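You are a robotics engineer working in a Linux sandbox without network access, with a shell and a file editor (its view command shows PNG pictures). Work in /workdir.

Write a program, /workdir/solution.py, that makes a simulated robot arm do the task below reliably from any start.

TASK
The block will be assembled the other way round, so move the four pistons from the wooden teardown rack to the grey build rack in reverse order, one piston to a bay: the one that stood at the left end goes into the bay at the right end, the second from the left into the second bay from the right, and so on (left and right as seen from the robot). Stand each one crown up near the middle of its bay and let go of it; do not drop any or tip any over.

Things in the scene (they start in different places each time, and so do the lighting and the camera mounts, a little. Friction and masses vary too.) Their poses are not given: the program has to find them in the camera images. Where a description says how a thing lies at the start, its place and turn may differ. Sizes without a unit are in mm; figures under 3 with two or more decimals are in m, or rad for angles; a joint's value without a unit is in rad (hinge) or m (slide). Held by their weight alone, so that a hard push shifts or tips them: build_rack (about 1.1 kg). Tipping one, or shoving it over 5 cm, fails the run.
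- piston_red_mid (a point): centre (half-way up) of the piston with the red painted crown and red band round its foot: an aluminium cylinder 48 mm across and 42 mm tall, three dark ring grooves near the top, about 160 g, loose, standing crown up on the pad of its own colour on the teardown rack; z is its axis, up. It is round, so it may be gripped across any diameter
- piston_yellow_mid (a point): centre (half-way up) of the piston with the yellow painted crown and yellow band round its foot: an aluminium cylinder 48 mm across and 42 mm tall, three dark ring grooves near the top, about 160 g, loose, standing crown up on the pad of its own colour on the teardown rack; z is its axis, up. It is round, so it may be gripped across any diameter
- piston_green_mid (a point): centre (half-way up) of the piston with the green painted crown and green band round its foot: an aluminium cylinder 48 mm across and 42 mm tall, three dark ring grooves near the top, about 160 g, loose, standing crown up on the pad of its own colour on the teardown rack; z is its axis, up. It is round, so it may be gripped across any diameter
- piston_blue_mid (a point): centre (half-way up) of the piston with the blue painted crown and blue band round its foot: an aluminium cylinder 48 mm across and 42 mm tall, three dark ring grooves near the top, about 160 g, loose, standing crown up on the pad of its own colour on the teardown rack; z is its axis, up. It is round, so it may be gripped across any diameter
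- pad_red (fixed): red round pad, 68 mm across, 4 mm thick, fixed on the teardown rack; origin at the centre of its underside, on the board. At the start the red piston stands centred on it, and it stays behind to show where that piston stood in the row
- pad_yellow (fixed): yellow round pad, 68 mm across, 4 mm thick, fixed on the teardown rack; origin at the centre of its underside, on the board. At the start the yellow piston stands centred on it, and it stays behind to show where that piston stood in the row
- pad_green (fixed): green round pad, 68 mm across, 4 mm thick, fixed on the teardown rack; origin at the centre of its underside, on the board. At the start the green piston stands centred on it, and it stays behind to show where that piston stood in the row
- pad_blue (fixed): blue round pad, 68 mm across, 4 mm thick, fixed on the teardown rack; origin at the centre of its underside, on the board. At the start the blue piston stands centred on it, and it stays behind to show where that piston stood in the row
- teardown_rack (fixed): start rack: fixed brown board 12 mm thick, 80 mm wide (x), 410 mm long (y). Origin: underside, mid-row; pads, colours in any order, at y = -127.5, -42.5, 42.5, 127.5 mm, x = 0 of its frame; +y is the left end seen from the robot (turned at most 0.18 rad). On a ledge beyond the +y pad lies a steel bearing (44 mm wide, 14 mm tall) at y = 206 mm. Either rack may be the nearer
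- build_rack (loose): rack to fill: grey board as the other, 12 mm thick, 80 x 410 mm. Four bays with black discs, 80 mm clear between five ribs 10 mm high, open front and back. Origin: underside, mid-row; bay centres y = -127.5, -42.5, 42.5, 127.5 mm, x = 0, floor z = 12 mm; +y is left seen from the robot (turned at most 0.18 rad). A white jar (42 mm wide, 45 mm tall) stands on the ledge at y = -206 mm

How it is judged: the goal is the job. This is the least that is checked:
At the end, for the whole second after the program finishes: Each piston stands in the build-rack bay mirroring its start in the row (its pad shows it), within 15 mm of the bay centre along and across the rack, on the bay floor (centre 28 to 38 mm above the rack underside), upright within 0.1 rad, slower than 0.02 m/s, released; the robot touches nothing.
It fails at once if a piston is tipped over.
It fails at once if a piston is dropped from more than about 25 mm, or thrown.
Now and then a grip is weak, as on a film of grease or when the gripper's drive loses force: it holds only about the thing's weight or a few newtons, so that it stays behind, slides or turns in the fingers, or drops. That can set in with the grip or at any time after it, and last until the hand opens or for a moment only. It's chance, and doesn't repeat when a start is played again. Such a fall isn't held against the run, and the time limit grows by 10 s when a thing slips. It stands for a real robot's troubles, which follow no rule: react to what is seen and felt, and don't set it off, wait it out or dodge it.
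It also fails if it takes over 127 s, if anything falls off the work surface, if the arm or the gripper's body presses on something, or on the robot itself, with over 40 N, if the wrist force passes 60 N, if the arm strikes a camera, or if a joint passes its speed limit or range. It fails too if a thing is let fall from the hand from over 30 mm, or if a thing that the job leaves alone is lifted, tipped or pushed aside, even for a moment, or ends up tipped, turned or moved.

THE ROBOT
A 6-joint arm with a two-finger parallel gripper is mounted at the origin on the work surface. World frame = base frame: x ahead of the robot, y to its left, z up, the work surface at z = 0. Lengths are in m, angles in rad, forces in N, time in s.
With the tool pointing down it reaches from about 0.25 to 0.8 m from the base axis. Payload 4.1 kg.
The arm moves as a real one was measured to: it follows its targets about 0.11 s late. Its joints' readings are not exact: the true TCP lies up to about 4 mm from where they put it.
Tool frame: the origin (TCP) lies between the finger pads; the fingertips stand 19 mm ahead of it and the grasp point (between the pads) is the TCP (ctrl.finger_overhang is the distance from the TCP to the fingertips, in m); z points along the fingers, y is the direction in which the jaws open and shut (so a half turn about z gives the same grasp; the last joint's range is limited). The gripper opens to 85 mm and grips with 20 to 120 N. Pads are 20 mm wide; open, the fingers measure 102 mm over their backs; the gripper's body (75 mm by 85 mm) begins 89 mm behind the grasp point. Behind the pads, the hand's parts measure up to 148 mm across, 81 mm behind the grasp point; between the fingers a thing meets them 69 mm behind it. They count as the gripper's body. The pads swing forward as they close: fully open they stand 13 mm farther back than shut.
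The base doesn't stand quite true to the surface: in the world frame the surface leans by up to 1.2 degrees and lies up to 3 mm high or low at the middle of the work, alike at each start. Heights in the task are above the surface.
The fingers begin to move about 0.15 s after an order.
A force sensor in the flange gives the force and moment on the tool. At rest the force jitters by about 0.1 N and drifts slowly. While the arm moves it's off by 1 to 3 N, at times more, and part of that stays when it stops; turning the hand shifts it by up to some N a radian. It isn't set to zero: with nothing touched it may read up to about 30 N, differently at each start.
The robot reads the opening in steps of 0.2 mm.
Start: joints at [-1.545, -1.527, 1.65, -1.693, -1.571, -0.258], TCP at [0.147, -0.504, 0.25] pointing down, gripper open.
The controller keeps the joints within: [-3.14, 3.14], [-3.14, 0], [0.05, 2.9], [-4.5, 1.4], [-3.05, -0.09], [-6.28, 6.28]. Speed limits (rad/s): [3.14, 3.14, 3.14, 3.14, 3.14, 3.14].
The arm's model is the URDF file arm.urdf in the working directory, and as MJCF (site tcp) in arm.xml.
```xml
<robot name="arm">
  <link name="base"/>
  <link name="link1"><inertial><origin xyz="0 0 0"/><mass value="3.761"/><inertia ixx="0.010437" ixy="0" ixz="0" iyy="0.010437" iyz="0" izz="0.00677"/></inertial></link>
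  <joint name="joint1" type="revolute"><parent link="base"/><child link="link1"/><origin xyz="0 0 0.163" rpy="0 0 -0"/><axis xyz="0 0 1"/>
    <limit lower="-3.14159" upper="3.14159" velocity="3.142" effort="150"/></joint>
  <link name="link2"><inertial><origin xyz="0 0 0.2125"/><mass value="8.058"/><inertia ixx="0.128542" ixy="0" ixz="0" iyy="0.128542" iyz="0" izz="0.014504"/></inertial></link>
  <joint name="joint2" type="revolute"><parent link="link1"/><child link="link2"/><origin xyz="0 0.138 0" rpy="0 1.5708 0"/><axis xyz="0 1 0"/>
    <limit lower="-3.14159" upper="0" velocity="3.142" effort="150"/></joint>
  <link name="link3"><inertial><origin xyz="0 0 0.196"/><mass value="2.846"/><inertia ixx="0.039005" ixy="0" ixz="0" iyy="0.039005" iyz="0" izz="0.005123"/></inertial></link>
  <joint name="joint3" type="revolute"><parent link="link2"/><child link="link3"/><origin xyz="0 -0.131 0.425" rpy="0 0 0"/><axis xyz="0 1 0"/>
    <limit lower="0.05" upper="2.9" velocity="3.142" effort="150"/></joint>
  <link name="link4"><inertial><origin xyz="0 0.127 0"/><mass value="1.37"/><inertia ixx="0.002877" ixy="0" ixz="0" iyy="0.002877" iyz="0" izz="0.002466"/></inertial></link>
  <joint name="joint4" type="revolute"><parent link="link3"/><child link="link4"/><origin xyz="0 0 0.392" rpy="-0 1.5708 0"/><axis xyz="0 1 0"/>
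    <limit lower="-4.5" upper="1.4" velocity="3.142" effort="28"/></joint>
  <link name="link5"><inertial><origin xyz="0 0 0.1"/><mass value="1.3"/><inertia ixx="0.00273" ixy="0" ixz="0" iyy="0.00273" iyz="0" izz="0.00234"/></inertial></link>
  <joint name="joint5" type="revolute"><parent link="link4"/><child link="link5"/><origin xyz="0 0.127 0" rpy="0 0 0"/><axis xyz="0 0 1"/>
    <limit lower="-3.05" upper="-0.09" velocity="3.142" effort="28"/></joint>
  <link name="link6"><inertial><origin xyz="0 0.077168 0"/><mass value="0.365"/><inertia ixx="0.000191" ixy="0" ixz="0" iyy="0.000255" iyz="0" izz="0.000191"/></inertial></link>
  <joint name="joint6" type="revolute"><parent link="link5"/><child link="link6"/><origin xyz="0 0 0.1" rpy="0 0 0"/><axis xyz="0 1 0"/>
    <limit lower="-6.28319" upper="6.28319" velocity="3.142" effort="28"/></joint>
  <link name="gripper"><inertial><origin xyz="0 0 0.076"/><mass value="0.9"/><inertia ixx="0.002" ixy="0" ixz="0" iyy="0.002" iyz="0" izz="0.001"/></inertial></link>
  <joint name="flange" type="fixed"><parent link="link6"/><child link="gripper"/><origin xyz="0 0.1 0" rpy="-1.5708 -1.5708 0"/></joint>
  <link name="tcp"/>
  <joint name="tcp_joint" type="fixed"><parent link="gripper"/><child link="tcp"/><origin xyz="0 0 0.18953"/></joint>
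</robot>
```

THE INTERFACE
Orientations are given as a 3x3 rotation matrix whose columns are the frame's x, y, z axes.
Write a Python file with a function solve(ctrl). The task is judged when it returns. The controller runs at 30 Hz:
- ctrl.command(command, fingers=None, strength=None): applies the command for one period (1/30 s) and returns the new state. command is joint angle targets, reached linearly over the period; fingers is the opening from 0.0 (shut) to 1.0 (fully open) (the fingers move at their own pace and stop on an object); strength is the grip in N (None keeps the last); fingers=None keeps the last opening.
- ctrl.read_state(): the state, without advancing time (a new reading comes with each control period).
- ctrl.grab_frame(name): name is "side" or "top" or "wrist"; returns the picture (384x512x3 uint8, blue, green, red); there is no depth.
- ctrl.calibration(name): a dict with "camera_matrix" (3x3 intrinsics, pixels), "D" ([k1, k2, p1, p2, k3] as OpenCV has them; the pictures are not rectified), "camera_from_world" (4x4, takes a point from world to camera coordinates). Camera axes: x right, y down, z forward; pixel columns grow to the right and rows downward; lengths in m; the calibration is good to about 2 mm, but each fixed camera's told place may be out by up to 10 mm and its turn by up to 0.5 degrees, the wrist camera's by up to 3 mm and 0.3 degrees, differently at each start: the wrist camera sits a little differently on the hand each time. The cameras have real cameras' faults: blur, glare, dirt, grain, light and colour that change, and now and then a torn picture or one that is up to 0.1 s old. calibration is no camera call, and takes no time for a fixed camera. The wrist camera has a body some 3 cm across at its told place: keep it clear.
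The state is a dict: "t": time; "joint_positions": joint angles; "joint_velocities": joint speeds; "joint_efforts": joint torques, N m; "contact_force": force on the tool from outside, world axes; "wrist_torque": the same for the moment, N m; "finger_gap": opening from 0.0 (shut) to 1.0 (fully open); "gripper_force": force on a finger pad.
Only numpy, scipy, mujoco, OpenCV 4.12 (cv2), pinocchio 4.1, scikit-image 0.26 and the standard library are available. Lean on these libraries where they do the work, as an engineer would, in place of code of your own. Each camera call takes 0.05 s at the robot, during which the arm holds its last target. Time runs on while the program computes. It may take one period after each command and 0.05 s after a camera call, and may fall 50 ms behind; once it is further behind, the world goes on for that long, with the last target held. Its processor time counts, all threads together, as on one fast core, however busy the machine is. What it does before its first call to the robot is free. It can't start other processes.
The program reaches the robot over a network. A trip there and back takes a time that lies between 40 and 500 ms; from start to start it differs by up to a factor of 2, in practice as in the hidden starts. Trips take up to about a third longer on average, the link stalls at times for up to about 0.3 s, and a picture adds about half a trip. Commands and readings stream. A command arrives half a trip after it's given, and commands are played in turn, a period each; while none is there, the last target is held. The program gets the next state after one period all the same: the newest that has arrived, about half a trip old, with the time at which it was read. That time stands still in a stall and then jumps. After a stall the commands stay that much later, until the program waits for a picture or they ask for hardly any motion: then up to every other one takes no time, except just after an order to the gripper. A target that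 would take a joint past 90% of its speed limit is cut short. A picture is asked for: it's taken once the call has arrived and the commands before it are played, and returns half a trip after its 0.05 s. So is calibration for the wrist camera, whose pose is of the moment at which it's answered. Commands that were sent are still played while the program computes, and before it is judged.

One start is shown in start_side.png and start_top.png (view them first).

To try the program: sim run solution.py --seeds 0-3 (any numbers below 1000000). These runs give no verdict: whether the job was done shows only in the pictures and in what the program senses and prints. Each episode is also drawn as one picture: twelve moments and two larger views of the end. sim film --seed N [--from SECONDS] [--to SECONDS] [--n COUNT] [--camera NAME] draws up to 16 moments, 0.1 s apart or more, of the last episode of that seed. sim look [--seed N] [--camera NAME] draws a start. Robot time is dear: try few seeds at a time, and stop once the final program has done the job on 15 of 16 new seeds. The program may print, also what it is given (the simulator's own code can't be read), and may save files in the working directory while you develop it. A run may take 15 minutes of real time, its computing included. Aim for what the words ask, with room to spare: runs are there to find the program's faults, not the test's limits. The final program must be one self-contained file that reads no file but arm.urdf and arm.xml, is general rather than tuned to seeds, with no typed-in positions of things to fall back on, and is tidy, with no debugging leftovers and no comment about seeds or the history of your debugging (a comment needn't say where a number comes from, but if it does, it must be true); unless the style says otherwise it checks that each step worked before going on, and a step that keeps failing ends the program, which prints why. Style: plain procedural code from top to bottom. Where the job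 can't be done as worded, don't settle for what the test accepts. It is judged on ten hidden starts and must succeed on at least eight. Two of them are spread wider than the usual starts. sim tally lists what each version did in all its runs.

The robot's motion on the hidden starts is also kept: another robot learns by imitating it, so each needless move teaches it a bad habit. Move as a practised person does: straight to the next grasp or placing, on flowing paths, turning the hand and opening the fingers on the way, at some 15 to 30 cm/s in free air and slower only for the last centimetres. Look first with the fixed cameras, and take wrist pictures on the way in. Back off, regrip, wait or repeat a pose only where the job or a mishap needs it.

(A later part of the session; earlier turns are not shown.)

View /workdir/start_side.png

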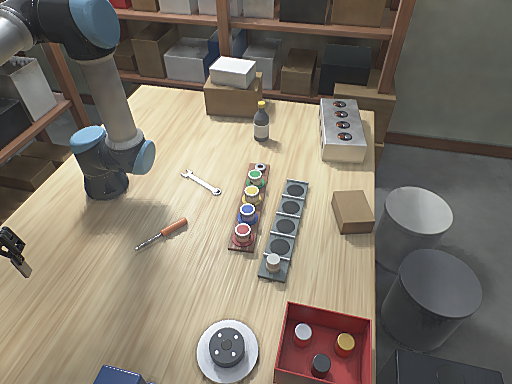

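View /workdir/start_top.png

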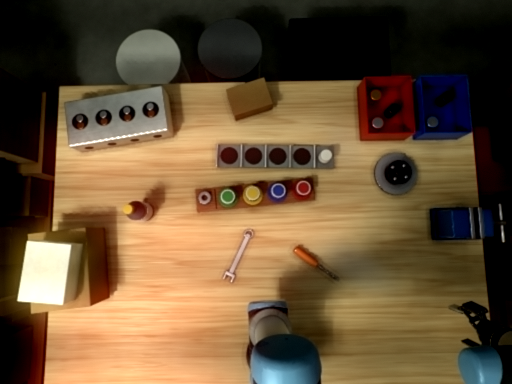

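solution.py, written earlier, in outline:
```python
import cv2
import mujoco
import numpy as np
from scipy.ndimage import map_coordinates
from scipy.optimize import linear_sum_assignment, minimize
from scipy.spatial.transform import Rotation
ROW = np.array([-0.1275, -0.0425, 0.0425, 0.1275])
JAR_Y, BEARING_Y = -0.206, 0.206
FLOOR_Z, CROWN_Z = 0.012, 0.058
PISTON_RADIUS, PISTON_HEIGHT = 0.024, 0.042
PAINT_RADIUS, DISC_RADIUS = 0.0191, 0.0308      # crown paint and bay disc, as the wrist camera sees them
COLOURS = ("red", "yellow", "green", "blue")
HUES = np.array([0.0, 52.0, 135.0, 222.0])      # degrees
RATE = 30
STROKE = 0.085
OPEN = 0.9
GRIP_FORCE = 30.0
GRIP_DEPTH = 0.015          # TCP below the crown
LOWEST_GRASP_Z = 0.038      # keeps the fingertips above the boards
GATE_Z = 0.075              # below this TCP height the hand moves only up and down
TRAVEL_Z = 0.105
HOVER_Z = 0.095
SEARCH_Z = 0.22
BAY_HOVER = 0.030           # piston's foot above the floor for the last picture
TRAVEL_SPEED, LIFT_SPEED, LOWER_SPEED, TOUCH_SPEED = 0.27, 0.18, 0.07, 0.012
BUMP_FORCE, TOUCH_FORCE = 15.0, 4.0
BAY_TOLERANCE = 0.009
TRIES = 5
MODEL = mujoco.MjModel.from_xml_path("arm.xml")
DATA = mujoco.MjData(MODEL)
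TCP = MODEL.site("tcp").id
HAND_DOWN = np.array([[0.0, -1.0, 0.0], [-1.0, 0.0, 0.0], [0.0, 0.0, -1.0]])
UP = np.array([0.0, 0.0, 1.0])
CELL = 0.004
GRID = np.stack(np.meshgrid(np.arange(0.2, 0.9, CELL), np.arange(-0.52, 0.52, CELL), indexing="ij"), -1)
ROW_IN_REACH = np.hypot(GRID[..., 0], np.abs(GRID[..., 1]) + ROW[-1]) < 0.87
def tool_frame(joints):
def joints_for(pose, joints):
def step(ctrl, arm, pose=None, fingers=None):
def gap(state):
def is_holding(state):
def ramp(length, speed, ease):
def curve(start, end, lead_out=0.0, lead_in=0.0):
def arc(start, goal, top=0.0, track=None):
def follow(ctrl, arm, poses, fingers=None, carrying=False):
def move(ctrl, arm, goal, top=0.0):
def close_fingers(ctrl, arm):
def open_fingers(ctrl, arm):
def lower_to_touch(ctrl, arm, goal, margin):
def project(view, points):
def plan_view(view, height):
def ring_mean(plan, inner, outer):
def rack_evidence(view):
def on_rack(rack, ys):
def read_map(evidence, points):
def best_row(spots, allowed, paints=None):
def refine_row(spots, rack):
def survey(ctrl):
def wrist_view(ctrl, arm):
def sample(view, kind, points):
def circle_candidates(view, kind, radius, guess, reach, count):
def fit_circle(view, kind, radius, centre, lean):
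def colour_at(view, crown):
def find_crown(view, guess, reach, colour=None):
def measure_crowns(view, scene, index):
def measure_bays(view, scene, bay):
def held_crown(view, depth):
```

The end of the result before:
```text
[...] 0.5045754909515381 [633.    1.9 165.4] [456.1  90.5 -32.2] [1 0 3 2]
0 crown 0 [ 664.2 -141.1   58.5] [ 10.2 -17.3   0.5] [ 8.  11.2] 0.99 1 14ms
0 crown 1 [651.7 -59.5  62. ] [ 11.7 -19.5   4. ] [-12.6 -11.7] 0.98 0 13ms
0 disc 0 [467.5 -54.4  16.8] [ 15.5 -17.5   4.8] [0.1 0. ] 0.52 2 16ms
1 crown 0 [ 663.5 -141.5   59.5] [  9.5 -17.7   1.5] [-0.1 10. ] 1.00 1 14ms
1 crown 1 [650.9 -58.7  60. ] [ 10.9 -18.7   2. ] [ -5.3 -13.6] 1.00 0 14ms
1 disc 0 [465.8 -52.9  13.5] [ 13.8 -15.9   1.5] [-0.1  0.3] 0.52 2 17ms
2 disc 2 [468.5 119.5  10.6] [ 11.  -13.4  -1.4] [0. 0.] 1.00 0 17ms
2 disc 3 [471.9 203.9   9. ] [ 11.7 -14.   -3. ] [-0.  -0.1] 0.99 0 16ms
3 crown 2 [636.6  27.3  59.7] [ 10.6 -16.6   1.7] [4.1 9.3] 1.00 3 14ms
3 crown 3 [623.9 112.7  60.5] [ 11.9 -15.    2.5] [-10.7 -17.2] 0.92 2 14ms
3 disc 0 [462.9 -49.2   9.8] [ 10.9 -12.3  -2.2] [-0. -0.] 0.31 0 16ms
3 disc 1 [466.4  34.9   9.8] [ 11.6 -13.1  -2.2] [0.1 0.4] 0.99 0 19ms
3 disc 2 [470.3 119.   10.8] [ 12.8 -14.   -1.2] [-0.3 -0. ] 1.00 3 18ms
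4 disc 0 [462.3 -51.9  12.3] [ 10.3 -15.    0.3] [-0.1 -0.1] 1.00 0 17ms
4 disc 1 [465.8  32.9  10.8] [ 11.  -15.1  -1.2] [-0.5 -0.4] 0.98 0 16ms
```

```bash
cd /workdir; cat > dev/go.sh <<'E'
cat solution.py dev/rec_tail.py > dev/run.py; sim run dev/run.py --seeds $1
E
cat > dev/an.py <<'E'
import sys;sys.path.insert(0,'.')
from solution import *
import pickle
np.set_printoptions(precision=1,suppress=True,linewidth=170)
S,F,L=pickle.load(open('dev/r_%s.pkl'%sys.argv[1],'rb'))
if len(sys.argv)>2:
    for q,f,s in S:
        if float(sys.argv[2])<=s['t']<=float(sys.argv[3]): print('%.2f'%s['t'],tool_frame(q)[:3,3]*1e3,tool_frame(s['joint_positions'])[:3,3]*1e3,s['contact_force'],f,'gap %.1f F %.1f'%(gap(s)*1e3,s['gripper_force']))
else:
  I=[]
  for n,t,r,a in L:
    if n=='wrist_view': print('%.2f'%t,'view',len(I),r['tool'][:3,3]*1e3);I.append(r['image'])
    elif n=='fit_circle': print('      ',a[0],r[0]*1e3,r[1][:2]*1e3,'%.2f'%r[2])
    elif n=='lower_to_touch': print('%.2f'%t,n,r,a[0]*1e3,a[1])
    elif n in('pick','place','close_fingers'): print('%.2f'%t,n,r)
  I+=[I[0]*0]*(-len(I)%4)
  cv2.imwrite('dev/a.png',np.vstack([np.hstack(I[i:i+4]) for i in range(0,len(I),4)]))
E
sh dev/go.sh 0-1; python3 dev/an.py 35471
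```

```text
seed 0: ran (26.81 s, 0.24 s of it while the program computed)
  peaks (forces smoothed over 0.04 s; joint_speed as a share of its limit): {'wrist_N': 28.32, 'joint_speed': 0.29}
  printed:
    red piston stands in bay 4 from the right, 2.1 mm off its centre
    green piston stands in bay 3 from the right, 2.1 mm off its centre
    yellow piston stands in bay 2 from the right, 3.2 mm off its centre
    blue piston stands in bay 1 from the right, 1.4 mm off its centre
    all four pistons are in the build rack
    tag 35471
seed 1: ran (31.33 s, 0.26 s of it while the program computed)
  peaks (forces smoothed over 0.04 s; joint_speed as a share of its limit): {'wrist_N': 28.47, 'joint_speed': 0.24}
  printed:
    yellow piston stands in bay 4 from the right, 0.3 mm off its centre
    red piston stands in bay 3 from the right, 0.3 mm off its centre
    blue piston: lost, looking for it again
    blue piston stands in bay 2 from the right, 0.3 mm off its centre
    green piston stands in bay 1 from the right, 0.1 mm off its centre
    all four pistons are in the build rack
    tag 60383
seed 0 drawn, picture: /workdir/pics/film_6_0.png
seed 1 drawn, picture: /workdir/pics/film_6_1.png
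2 run
2.67 view 0 [ 411.8 -271.9   95.7]
       crown [ 409.2 -273.2   55.9] [-20.2  -9.6] 1.00
       crown [ 422.6 -191.7   54.9] [-14.1  11.6] 0.89
3.77 close_fingers True
3.77 pick done
6.28 view 1 [601.   80.   69.2]
       disc [605.7  -4.7   9.4] [ 0. -0.] 1.00
       crown [600.   78.8  87. ] [-23.4  17.5] 1.00
7.28 lower_to_touch done [597.7  81.9  34.4] 0.005
7.62 view 2 [597.7  81.9  35.6]
       crown [596.8  81.8  51.1] [-16.5 -26.7] 1.00
7.62 place done
10.26 close_fingers True
10.26 pick done
12.29 view 3 [605.5  -4.6  66.7]
       disc [612.3 -89.7   9.7] [ 0. -0.] 1.00
       crown [604.6  -6.3  85.7] [-18.4  18.1] 1.00
13.16 lower_to_touch done [605.8  -2.2  33.1] 0.005
13.50 view 4 [605.8  -2.2  35.7]
       crown [604.9  -2.7  52.1] [ -7.6 -24.1] 1.00
13.50 place done
15.13 view 5 [ 441.3 -106.2   95.4]
       crown [ 437.3 -108.3   54.6] [-28.   -7.7] 1.00
       crown [453.8 -24.   53.8] [-11.9  -0.8] 0.84
16.23 close_fingers True
16.23 pick done
17.95 view 6 [612.  -89.6  67. ]
       disc [ 619.1 -174.5    6.8] [ 0. -0.] 1.00
       crown [611.1 -90.6  85.3] [-25.1  28.6] 1.00
18.82 lower_to_touch done [612.1 -87.5  34.3] 0.005
19.17 view 7 [612.1 -87.5  36.7]
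       crown [611.3 -86.7  51.4] [-13.7 -35.2] 1.00
19.17 place done
21.19 close_fingers True
21.19 pick done
23.21 view 8 [ 618.8 -174.3   64.2]
       crown [ 617.8 -175.9   82.8] [-24.   16.9] 1.00
23.92 lower_to_touch done [ 619.  -172.2   30.9] 0.005
24.67 view 9 [ 619.  -172.2   36.8]
       crown [ 618.2 -173.3   54.9] [-19.5  -2.3] 1.00
24.67 place done
```

```bash
cd /workdir; python3 dev/an.py 35471 2.4 8.2; python3 dev/an.py 60383
```

View /workdir/dev/a.png

View /workdir/pics/film_6_1.png

```text
2.42 [ 411.9 -272.    97.8] [ 402.5 -280.6  117.3] [  7.3   8.2 -13.4] 0.9 gap 76.5 F 0.0
2.45 [ 412.  -272.    96.2] [ 405.8 -277.6  112.1] [  6.8   8.8 -14.1] 0.9 gap 76.5 F 0.0
2.48 [ 412.  -272.    95.4] [ 408.2 -275.3  107.4] [  6.6   7.3 -14.7] 0.9 gap 76.5 F 0.0
2.52 [ 412.  -272.    95.1] [ 409.7 -273.8  103.5] [  6.4   7.3 -14.1] 0.9 gap 76.5 F 0.0
2.55 [ 412. -272.   95.] [ 410.7 -272.9  100.5] [  6.6   7.4 -14. ] 0.9 gap 76.5 F 0.0
2.71 [ 412. -272.   95.] [ 411.9 -271.9   95.3] [  6.1   7.1 -13.6] 0.9 gap 76.5 F 0.0
2.74 [ 411.9 -272.    95. ] [ 411.9 -271.9   95.1] [  6.1   7.  -13.7] 0.9 gap 76.5 F 0.0
2.77 [ 411.6 -272.1   95. ] [ 412.  -271.9   95.1] [  6.2   6.9 -13.6] 0.9 gap 76.5 F 0.0
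2.80 [ 411.3 -272.3   94.9] [ 412. -272.   95.] [  6.3   7.  -13.4] 0.9 gap 76.5 F 0.0
2.84 [ 410.9 -272.5   94.7] [ 411.9 -272.    95. ] [  6.2   6.9 -13.4] 0.9 gap 76.5 F 0.0
2.88 [ 410.4 -272.7   93.9] [ 411.8 -272.1   95. ] [  6.3   6.8 -13.4] 0.9 gap 76.5 F 0.0
2.90 [ 410.  -272.9   92.5] [ 411.6 -272.2   95. ] [  6.6   6.8 -13.1] 0.9 gap 76.5 F 0.0
2.93 [ 409.6 -273.1   90.3] [ 411.4 -272.3   94.9] [  6.8   7.3 -13. ] 0.9 gap 76.5 F 0.0
2.98 [ 409.4 -273.2   87.1] [ 411.  -272.5   94.4] [  6.6   7.3 -12.7] 0.9 gap 76.5 F 0.0
3.01 [ 409.3 -273.2   83.1] [ 410.6 -272.7   93.6] [  5.8   6.8 -12.6] 0.9 gap 76.5 F 0.0
3.04 [ 409.2 -273.2   78.4] [ 410.3 -272.9   92.2] [  6.6   7.6 -11.8] 0.9 gap 76.5 F 0.0
3.08 [ 409.2 -273.2   73.3] [ 410.  -273.1   90.1] [  6.9   7.7 -12. ] 0.9 gap 76.5 F 0.0
3.10 [ 409.2 -273.2   68. ] [ 409.8 -273.2   88. ] [  6.8   7.8 -11.8] 0.9 gap 76.5 F 0.0
3.14 [ 409.2 -273.2   62.6] [ 409.7 -273.4   83.7] [  5.9   6.3 -12.2] 0.9 gap 76.5 F 0.0
3.17 [ 409.2 -273.2   57.5] [ 409.6 -273.4   79.5] [  5.8   7.  -12.8] 0.9 gap 76.5 F 0.0
3.20 [ 409.2 -273.2   52.8] [ 409.5 -273.4   76. ] [  5.6   6.6 -12.7] 0.9 gap 76.5 F 0.0
3.24 [ 409.2 -273.2   48.8] [ 409.4 -273.4   69.8] [  6.6   6.7 -12.4] 0.9 gap 76.5 F 0.0
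3.27 [ 409.2 -273.2   45.7] [ 409.4 -273.4   64.7] [  6.2   7.2 -12.3] 0.9 gap 76.5 F 0.0
3.31 [ 409.2 -273.2   43.4] [ 409.3 -273.3   59.8] [  6.9   6.1 -14. ] 0.9 gap 76.5 F 0.0
3.34 [ 409.2 -273.2   42. ] [ 409.3 -273.3   55.2] [  6.1   6.3 -14. ] 0.9 gap 76.5 F 0.0
3.38 [ 409.2 -273.2   41.3] [ 409.2 -273.2   51.2] [  5.8   6.5 -14.1] 0.0 gap 76.5 F 0.0
3.40 [ 409.2 -273.2   41. ] [ 409.1 -273.1   48.6] [  5.3   6.9 -13.4] 0.0 gap 76.5 F 0.0
3.44 [ 409.2 -273.2   40.9] [ 409.1 -273.1   45.3] [  5.7   7.1 -13.4] 0.0 gap 76.5 F 0.0
3.47 [ 409.2 -273.2   40.9] [ 409.1 -273.1   43.9] [  5.4   7.8 -13.3] 0.0 gap 76.5 F 0.0
3.51 [ 409.2 -273.2   40.9] [ 409.1 -273.1   42.5] [  6.2   7.8 -13.7] 0.0 gap 76.5 F 0.0
3.54 [ 409.2 -273.2   40.9] [ 409.1 -273.1   41.7] [  6.    7.5 -13.9] 0.0 gap 76.0 F 0.0
3.57 [ 409.2 -273.2   40.9] [ 409.1 -273.1   41.4] [  5.8   7.1 -13.5] 0.0 gap 73.0 F 0.0
3.61 [ 409.2 -273.2   40.9] [ 409.2 -273.2   41.1] [  5.7   7.4 -13.9] 0.0 gap 66.8 F 0.0
3.64 [ 409.2 -273.2   40.9] [ 409.2 -273.2   41. ] [  5.9   7.  -13.8] 0.0 gap 61.9 F 0.0
3.67 [ 409.2 -273.2   40.9] [ 409.2 -273.2   41. ] [  6.    7.2 -13.7] 0.0 gap 58.1 F 0.0
3.70 [ 409.2 -273.2   40.9] [ 409.2 -273.2   41. ] [  5.9   7.3 -13.6] 0.0 gap 53.2 F 0.0
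3.74 [ 409.2 -273.2   40.9] [ 409.3 -273.2   40.9] [ 4.5 10.1  2.2] 0.0 gap 47.0 F 10.8
3.77 [ 409.2 -273.2   40.9] [ 409.5 -273.5   41.3] [ 5.2  8.3 -7.8] 0.0 gap 46.1 F 31.6
3.80 [ 409.2 -273.2   41.1] [ 409.5 -273.5   41.3] [ 5.7  7.5 -7.8] None gap 46.1 F 31.4
3.84 [ 409.2 -273.2   41.8] [ 409.5 -273.5   41.3] [ 5.5  7.5 -7.9] None gap 46.1 F 31.4
3.88 [ 409.2 -273.2   43.4] [ 409.5 -273.5   41.3] [ 6.1  7.3 -8.8] None gap 46.1 F 31.4
3.91 [ 409.2 -273.2   46.3] [ 409.4 -273.4   41.4] [  6.8   6.9 -12.7] None gap 46.1 F 31.0
3.94 [ 409.2 -273.2   50.5] [ 409.3 -273.3   41.5] [  5.5   7.5 -16.2] None gap 46.1 F 31.0
3.98 [ 409.2 -273.2   55.6] [ 409.1 -273.1   42.2] [  5.9   7.1 -16.3] None gap 46.1 F 31.0
4.01 [ 409.2 -273.2   61.3] [ 409.  -273.    43.8] [  6.1   8.  -16.6] None gap 46.1 F 31.0
4.04 [ 409.2 -273.2   67.1] [ 409.  -272.9   46.4] [  6.    7.3 -16.3] None gap 46.1 F 31.0
4.08 [ 409.2 -273.2   73. ] [ 409.  -272.9   50. ] [  6.6   6.7 -16. ] None gap 46.1 F 31.0
4.11 [ 409.3 -273.2   78.8] [ 409.  -273.    54.5] [  6.8   6.7 -15.7] None gap 46.1 F 31.0
4.14 [ 409.8 -273.1   84.6] [ 409.1 -273.    59.6] [  6.1   6.2 -16.3] None gap 46.1 F 31.0
4.17 [ 411.  -273.    90.3] [ 409.1 -273.1   65. ] [  6.2   6.2 -15.7] None gap 46.1 F 31.0
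4.21 [ 413.3 -272.6   95.4] [ 409.3 -273.1   70.6] [  7.3   6.9 -15.4] None gap 46.1 F 31.0
4.24 [ 416.9 -271.6   99.6] [ 409.6 -273.1   76.4] [  6.1   6.1 -14.6] None gap 46.1 F 31.0
4.27 [ 421.9 -269.9  102.5] [ 410.  -273.1   80.6] [  5.6   6.1 -15.2] None gap 46.1 F 31.0
4.30 [ 427.8 -267.   104.2] [ 411.2 -273.    86.2] [  5.6   6.4 -15.1] None gap 46.1 F 31.0
4.34 [ 434.3 -262.8  104.8] [ 414.  -272.4   92.5] [  3.8   5.9 -15.5] None gap 46.1 F 31.0
4.38 [ 441.  -257.5  105. ] [ 417.3 -271.5   96.7] [  3.8   7.2 -13.9] None gap 46.1 F 31.0
4.40 [ 447.5 -251.5  105. ] [ 420.6 -270.3   99.2] [  3.8   6.1 -14.2] None gap 46.1 F 31.0
4.44 [ 453.7 -245.   105. ] [ 427.  -267.   102.1] [  5.2   4.9 -14.1] None gap 46.1 F 31.0
4.47 [ 459.6 -238.2  105. ] [ 432.8 -263.3  103.4] [  5.8   6.8 -15.2] None gap 46.1 F 31.0
4.50 [ 465.2 -231.2  105. ] [ 437.4 -259.9  104.1] [  5.6   5.6 -15.3] None gap 46.1 F 31.0
4.54 [ 470.5 -224.   105. ] [ 445.1 -253.1  104.6] [  6.7   7.6 -15.6] None gap 46.1 F 31.0
4.58 [ 475.6 -216.6  105. ] [ 451.1 -247.1  104.7] [  6.    6.7 -15.9] None gap 46.1 F 31.0
4.61 [ 480.5 -209.1  105. ] [ 457.  -240.6  104.8] [  5.9   7.2 -15. ] None gap 46.1 F 31.0
4.63 [ 485.3 -201.5  105. ] [ 461.3 -235.5  104.8] [  6.7   7.  -15.5] None gap 46.1 F 31.0
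4.67 [ 489.9 -193.8  105. ] [ 468.1 -226.7  104.8] [  6.    5.6 -15. ] None gap 46.1 F 31.0
4.71 [ 494.3 -186.   105. ] [ 473.3 -219.4  104.8] [  5.7   5.6 -14.2] None gap 46.1 F 31.0
4.73 [ 498.7 -178.2  105. ] [ 477.1 -213.9  104.8] [  6.7   6.  -14.3] None gap 46.1 F 31.0
4.77 [ 502.9 -170.2  105. ] [ 482.  -206.3  104.8] [  4.4   5.3 -14.6] None gap 46.1 F 31.0
4.81 [ 507.1 -162.3  105. ] [ 487.9 -196.8  104.8] [  5.7   5.7 -15.2] None gap 46.1 F 31.0
4.84 [ 511.1 -154.3  105. ] [ 492.5 -189.1  104.8] [  5.6   6.3 -14.9] None gap 46.1 F 31.0
4.87 [ 515.1 -146.2  105. ] [ 495.8 -183.2  104.8] [  6.    6.1 -14.8] None gap 46.1 F 31.0
4.91 [ 518.9 -138.1  105. ] [ 501.2 -173.4  104.9] [  6.8   6.4 -14.8] None gap 46.1 F 31.0
4.94 [ 522.7 -130.   105. ] [ 505.4 -165.5  104.9] [  6.3   7.2 -14.3] None gap 46.1 F 31.0
4.97 [ 526.5 -121.8  105. ] [ 509.5 -157.5  104.9] [  5.8   6.1 -15.4] None gap 46.1 F 31.0
5.01 [ 530.1 -113.6  105. ] [ 513.5 -149.4  104.9] [  6.7   6.3 -15.1] None gap 46.1 F 31.0
5.04 [ 533.7 -105.4  105. ] [ 517.4 -141.4  104.9] [  5.8   6.3 -15.6] None gap 46.1 F 31.0
5.07 [537.3 -97.2 105. ] [ 520.3 -135.3  104.9] [  5.8   6.1 -16.7] None gap 46.1 F 31.0
5.11 [540.7 -88.9 105. ] [ 525.  -125.1  104.9] [  4.1   6.8 -16.4] None gap 46.1 F 31.0
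5.14 [544.2 -80.6 105. ] [ 528.7 -116.9  104.9] [  3.4   5.8 -18. ] None gap 46.1 F 31.0
5.17 [547.6 -72.3 105. ] [ 532.3 -108.7  104.9] [  4.8   5.  -15.9] None gap 46.1 F 31.0
5.21 [550.9 -64.  105. ] [ 535.9 -100.5  104.9] [  5.7   5.7 -15.7] None gap 46.1 F 31.0
5.23 [554.2 -55.6 105. ] [538.5 -94.3 104.9] [  6.1   6.  -15.6] None gap 46.1 F 31.0
5.27 [557.4 -47.2 105. ] [542.  -86.  104.9] [  6.4   5.7 -15. ] None gap 46.1 F 31.0
5.31 [560.6 -38.9 105. ] [546.3 -75.7 104.9] [  6.4   5.9 -16.6] None gap 46.1 F 31.0
5.34 [563.8 -30.5 105. ] [549.6 -67.4 104.9] [  5.3   7.3 -14.4] None gap 46.1 F 31.0
5.38 [566.9 -22.  105. ] [552.9 -59.  104.9] [  5.3   7.7 -15. ] None gap 46.1 F 31.0
5.41 [570.  -13.6 105. ] [556.2 -50.7 104.9] [  4.5   8.2 -16.1] None gap 46.1 F 31.0
5.43 [573.   -5.2 105. ] [558.6 -44.4 104.9] [  5.3   6.7 -15.4] None gap 46.1 F 31.0
5.47 [576.    3.3 105. ] [562.6 -33.9 104.9] [  5.1   7.1 -14.9] None gap 46.1 F 31.0
5.51 [579.   11.8 105. ] [565.7 -25.5 104.9] [  4.7   6.  -14.7] None gap 46.1 F 31.0
5.54 [581.9  20.2 105. ] [568.8 -17.1 104.9] [  5.1   7.5 -14.2] None gap 46.1 F 31.0
5.58 [584.8  28.7 105. ] [571.9  -8.6 104.9] [  4.7   7.4 -14.2] None gap 46.1 F 31.0
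5.61 [587.6  37.2 105. ] [574.9  -0.2 104.9] [  5.2   7.8 -14.7] None gap 46.1 F 31.0
5.64 [590.4  45.7 104.9] [577.9   8.3 104.9] [  3.9   7.1 -15.1] None gap 46.1 F 31.0
5.67 [593.   53.8 104.6] [580.1  14.6 104.9] [  6.9   7.4 -14. ] None gap 46.1 F 31.0
5.71 [595.4  61.1 103.8] [583.7  25.2 104.9] [  6.2   5.8 -13.9] None gap 46.1 F 31.0
5.74 [597.4  67.5 102.2] [586.5  33.7 104.8] [  5.6   7.  -13.8] None gap 46.1 F 31.0
5.77 [598.9  72.5  99.7] [588.6  39.7 104.8] [  5.7   7.6 -14.5] None gap 46.1 F 31.0
5.81 [600.   76.   96.2] [591.6  49.1 104.4] [  5.7   8.  -14.2] None gap 46.1 F 31.0
5.84 [600.7  78.3  91.9] [593.9  56.  103.7] [  6.4   7.3 -14.7] None gap 46.1 F 31.0
5.88 [601.1  79.4  87. ] [596.   62.4 102.3] [  5.9   7.7 -13.6] None gap 46.1 F 31.0
5.91 [601.2  79.9  82.1] [597.7  67.8 100.2] [  5.8   8.2 -13.3] None gap 46.1 F 31.0
5.93 [601.2  80.   77.8] [598.7  71.1  98.1] [  6.6   9.4 -13.1] None gap 46.1 F 31.0
5.97 [601.2  80.   74.3] [599.7  74.5  94.6] [  6.3   8.8 -12.4] None gap 46.1 F 31.0
6.00 [601.2  80.   71.8] [600.3  76.8  90.4] [  6.4   9.7 -14.1] None gap 46.1 F 31.0
6.04 [601.2  80.   70.2] [600.8  78.6  85. ] [  5.6   8.  -14.4] None gap 46.1 F 31.0
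6.07 [601.2  80.   69.4] [600.9  79.1  81.8] [  5.4   9.1 -14.9] None gap 46.1 F 31.0
6.11 [601.2  80.   69.1] [600.9  79.7  77.1] [  5.1   8.3 -15.5] None gap 46.1 F 31.0
6.14 [601.2  80.   69. ] [600.9  79.9  74.2] [  4.7   8.  -15.3] None gap 46.1 F 31.0
6.30 [601.2  80.   68.9] [601.   80.   69.1] [  4.9   7.6 -15.1] None gap 46.1 F 31.0
6.34 [601.   80.1  68.4] [601.1  80.   68.9] [  5.2   7.9 -15. ] None gap 46.1 F 31.0
6.38 [600.5  80.4  67.2] [601.1  80.   68.8] [  5.5   8.  -15. ] None gap 46.1 F 31.0
6.41 [599.8  80.7  65.5] [601.1  80.   68.8] [  5.3   7.8 -14.7] None gap 46.1 F 31.0
6.44 [599.1  81.2  63.3] [601.   80.1  68.5] [  5.2   7.9 -14.6] None gap 46.1 F 31.0
6.47 [598.4  81.5  61. ] [600.8  80.2  67.9] [  5.    8.1 -13.7] None gap 46.1 F 31.0
6.51 [597.9  81.8  58.7] [600.4  80.4  66.8] [  4.2   7.3 -14.2] None gap 46.1 F 31.0
6.53 [597.7  81.9  56.5] [600.   80.6  65.8] [  4.7   6.9 -14.1] None gap 46.1 F 31.0
6.58 [597.7  81.9  54.2] [599.3  81.   63.6] [  4.6   7.8 -14.4] None gap 46.1 F 31.0
6.60 [597.7  81.9  51.9] [598.9  81.3  62.1] [  4.7   7.2 -14.5] None gap 46.1 F 31.0
6.64 [597.7  81.9  49.6] [598.3  81.6  59.4] [  5.    7.9 -14.4] None gap 46.1 F 31.0
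6.67 [597.7  81.9  47.3] [598.   81.7  57.7] [  5.6   8.2 -14.7] None gap 46.1 F 31.0
6.70 [597.7  81.9  45.1] [597.8  81.8  55.5] [  6.2   8.1 -14.4] None gap 46.1 F 31.0
6.74 [597.7  81.9  42.9] [597.7  81.9  52.6] [  4.5   7.8 -14.4] None gap 46.1 F 31.0
6.77 [597.7  81.9  41. ] [597.7  81.9  50.9] [  4.6   7.3 -15.3] None gap 46.1 F 31.0
6.81 [597.7  81.9  39.7] [597.6  81.9  48.1] [  4.8   7.3 -15. ] None gap 46.1 F 31.0
6.84 [597.7  81.9  38.9] [597.6  81.9  45.9] [  5.2   7.6 -15. ] None gap 46.1 F 31.0
6.88 [597.7  81.9  38.4] [597.6  81.9  43.8] [  5.1   8.2 -14.4] None gap 46.1 F 31.0
6.91 [597.7  81.9  38. ] [597.6  81.9  42. ] [  4.5   8.3 -14.1] None gap 46.1 F 31.0
6.94 [597.7  81.9  37.6] [597.5  81.9  40.6] [  4.8   7.8 -14.8] None gap 46.1 F 31.0
6.97 [597.7  81.9  37.2] [597.5  81.9  39.5] [  4.7   7.9 -14.7] None gap 46.1 F 31.0
7.01 [597.7  81.9  36.8] [597.5  81.9  38.7] [  4.7   7.5 -15.1] None gap 46.1 F 31.0
7.04 [597.7  81.9  36.4] [597.5  81.9  38.1] [  4.8   7.5 -14.9] None gap 46.1 F 31.0
7.08 [597.7  81.9  36. ] [597.5  81.9  37.6] [  4.8   7.8 -14.7] None gap 46.1 F 31.0
7.10 [597.7  81.9  35.6] [597.5  81.9  37.3] [  4.7   8.2 -14.5] None gap 46.1 F 31.0
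7.14 [597.7  81.9  35.2] [597.6  81.9  36.8] [  4.7   8.3 -14.1] None gap 46.1 F 31.0
7.17 [597.7  81.9  34.8] [597.6  81.9  36.4] [  4.7   8.3 -14.4] None gap 46.1 F 31.0
7.21 [597.7  81.9  34.4] [597.6  81.9  36. ] [  4.9   8.3 -14.7] None gap 46.1 F 31.0
7.24 [597.7  81.9  34. ] [597.6  81.9  35.6] [ 4.1  8.4 -7.8] None gap 46.1 F 31.7
7.28 [597.7  81.9  35.6] [597.9  81.9  35.6] [ 3.   8.3 -3.2] 0.9 gap 46.1 F 32.1
7.30 [597.7  81.9  35.6] [598.   81.9  35.5] [2.  7.9 0.6] 0.9 gap 46.1 F 32.4
7.33 [597.7  81.9  35.6] [598.2  81.9  35.5] [2.  7.9 0.9] 0.9 gap 46.1 F 32.4
7.37 [597.7  81.9  35.6] [598.1  81.9  35.6] [ 5.3  7.8 -8.5] 0.9 gap 46.1 F 31.7
7.40 [597.7  81.9  35.6] [598.   81.9  35.7] [  5.9   7.5 -11.6] 0.9 gap 46.1 F 31.3
7.44 [597.7  81.9  35.6] [597.9  81.9  35.7] [  5.    7.6 -14.7] 0.9 gap 46.6 F 21.3
7.47 [597.7  81.9  35.6] [597.7  81.9  35.6] [  5.4   7.5 -13.6] 0.9 gap 50.8 F 0.0
7.50 [597.7  81.9  35.6] [597.7  81.9  35.6] [  5.5   7.4 -13.3] 0.9 gap 54.5 F 0.0
7.66 [597.7  81.9  35.8] [597.7  81.9  35.6] [  5.7   7.8 -13.5] 0.9 gap 76.1 F 0.0
7.68 [597.7  81.9  36.4] [597.7  81.9  35.6] [  5.6   7.6 -13.4] 0.9 gap 76.5 F 0.0
7.72 [597.7  81.9  38.1] [597.7  81.9  35.6] [  5.5   7.6 -13.6] 0.9 gap 76.5 F 0.0
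7.76 [597.7  81.9  41. ] [597.6  81.9  35.7] [  5.7   7.9 -13.7] 0.9 gap 76.5 F 0.0
7.79 [597.7  81.9  45.1] [597.6  81.9  36. ] [  5.7   8.2 -14.1] 0.9 gap 76.5 F 0.0
7.82 [597.7  81.9  50.2] [597.6  81.9  36.6] [  5.7   7.8 -14.4] 0.9 gap 76.5 F 0.0
7.85 [597.7  81.9  55.9] [597.5  81.9  38. ] [  5.8   7.8 -14.3] 0.9 gap 76.5 F 0.0
7.89 [597.7  81.9  61.6] [597.4  81.9  41.1] [  5.6   8.4 -14.5] 0.9 gap 76.5 F 0.0
7.92 [597.7  81.9  67.4] [597.4  81.9  44.7] [  4.8   8.5 -14.5] 0.9 gap 76.5 F 0.0
7.95 [597.7  81.9  73.2] [597.4  81.9  48. ] [  4.2   8.1 -13.9] 0.9 gap 76.5 F 0.0
7.99 [597.6  81.8  79. ] [597.5  81.9  54.2] [  3.8   7.1 -14.4] 0.9 gap 76.5 F 0.0
8.03 [597.4  81.4  84.8] [597.6  81.9  59.6] [  4.9   8.2 -14.9] 0.9 gap 76.5 F 0.0
8.06 [596.7  80.4  90.4] [597.7  81.9  65.2] [  5.3   8.2 -14.5] 0.9 gap 76.5 F 0.0
8.09 [595.5  78.5  95.5] [597.7  81.8  70.9] [  4.8   8.6 -13.1] 0.9 gap 76.5 F 0.0
8.12 [593.5  75.4  99.6] [597.6  81.6  76.7] [  4.3   8.5 -13.1] 0.9 gap 76.5 F 0.0
8.16 [590.8  71.1 102.5] [597.3  81.   82.4] [  4.8   8.1 -13.8] 0.9 gap 76.5 F 0.0
8.19 [587.3  65.6 104.2] [596.6  79.9  87.8] [  5.5   9.4 -12.9] 0.9 gap 76.5 F 0.0
3.65 view 0 [ 653.7 -123.8   95.4]
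       crown [ 664.5 -141.    55.7] [-9.6 17.9] 1.00
       crown [651.9 -58.1  55.7] [-11.4  -8.8] 1.00
4.83 close_fingers True
4.83 pick done
7.28 view 1 [470.4 200.7  69.6]
       disc [468.4 119.3   8.3] [ 0. -0.] 1.00
       crown [472.1 199.5  87.9] [-4.   3.7] 0.97
8.31 lower_to_touch done [469.3 205.6  32. ] 0.005
8.71 view 2 [469.3 205.6  33.5]
       crown [470.9 204.2  52.1] [-14.    3.6] 0.99
8.71 place done
11.28 close_fingers True
11.28 pick done
13.24 view 3 [468.2 119.3  65.7]
       disc [465.3  34.1   8.1] [0. 0.] 1.00
       crown [470.  119.4  84.4] [-7.   1.2] 0.96
14.07 lower_to_touch done [466.4 119.2  31.7] 0.005
14.47 view 4 [466.4 119.2  34.8]
       crown [468.1 119.3  53.4] [-11.4  -2. ] 1.00
14.47 place done
16.14 view 5 [636.2  26.7  95.2]
       crown [638.7  24.6  55.8] [-10.2  -8.9] 1.00
       crown [625.9 109.8  56.5] [-12.8 -10.6] 0.67
17.23 close_fingers True
17.23 pick done
18.07 place lost
18.57 view 6 [575.2  28.  105. ]
       crown [640.4  17.6  60.1] [ -0.9 -19.5] 1.00
19.45 view 7 [640.2  17.6  95.2]
       crown [642.   17.6  58.6] [-11.7  -0. ] 1.00
       crown [625.1 111.3  57.1] [-35.5   8.3] 0.52
20.51 close_fingers True
20.51 pick done
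22.18 view 8 [465.1  34.1  65.6]
       disc [462.1 -51.1   9.9] [ 0. -0.] 1.00
       crown [466.9  33.9  80.7] [-8.2 -1.2] 0.90
22.95 lower_to_touch done [463.1  34.2  35.2] 0.005
23.32 view 9 [463.1  34.2  38.9]
       crown [465.   34.1  53.7] [-12.4 -12.2] 1.00
23.32 place done
24.88 view 10 [625.6 109.7  95.2]
       crown [625.8 113.6  56.1] [ -2.8 -20.6] 0.94
25.95 close_fingers True
25.95 pick done
27.91 view 11 [461.8 -51.   67.4]
       crown [463.6 -52.   84.9] [-1.9 -3.4] 0.74
28.74 lower_to_touch done [460.2 -50.2  34.4] 0.005
29.18 view 12 [460.2 -50.2  38. ]
       crown [462.  -51.2  55.2] [ -6.4 -12.4] 0.96
29.18 place done
```

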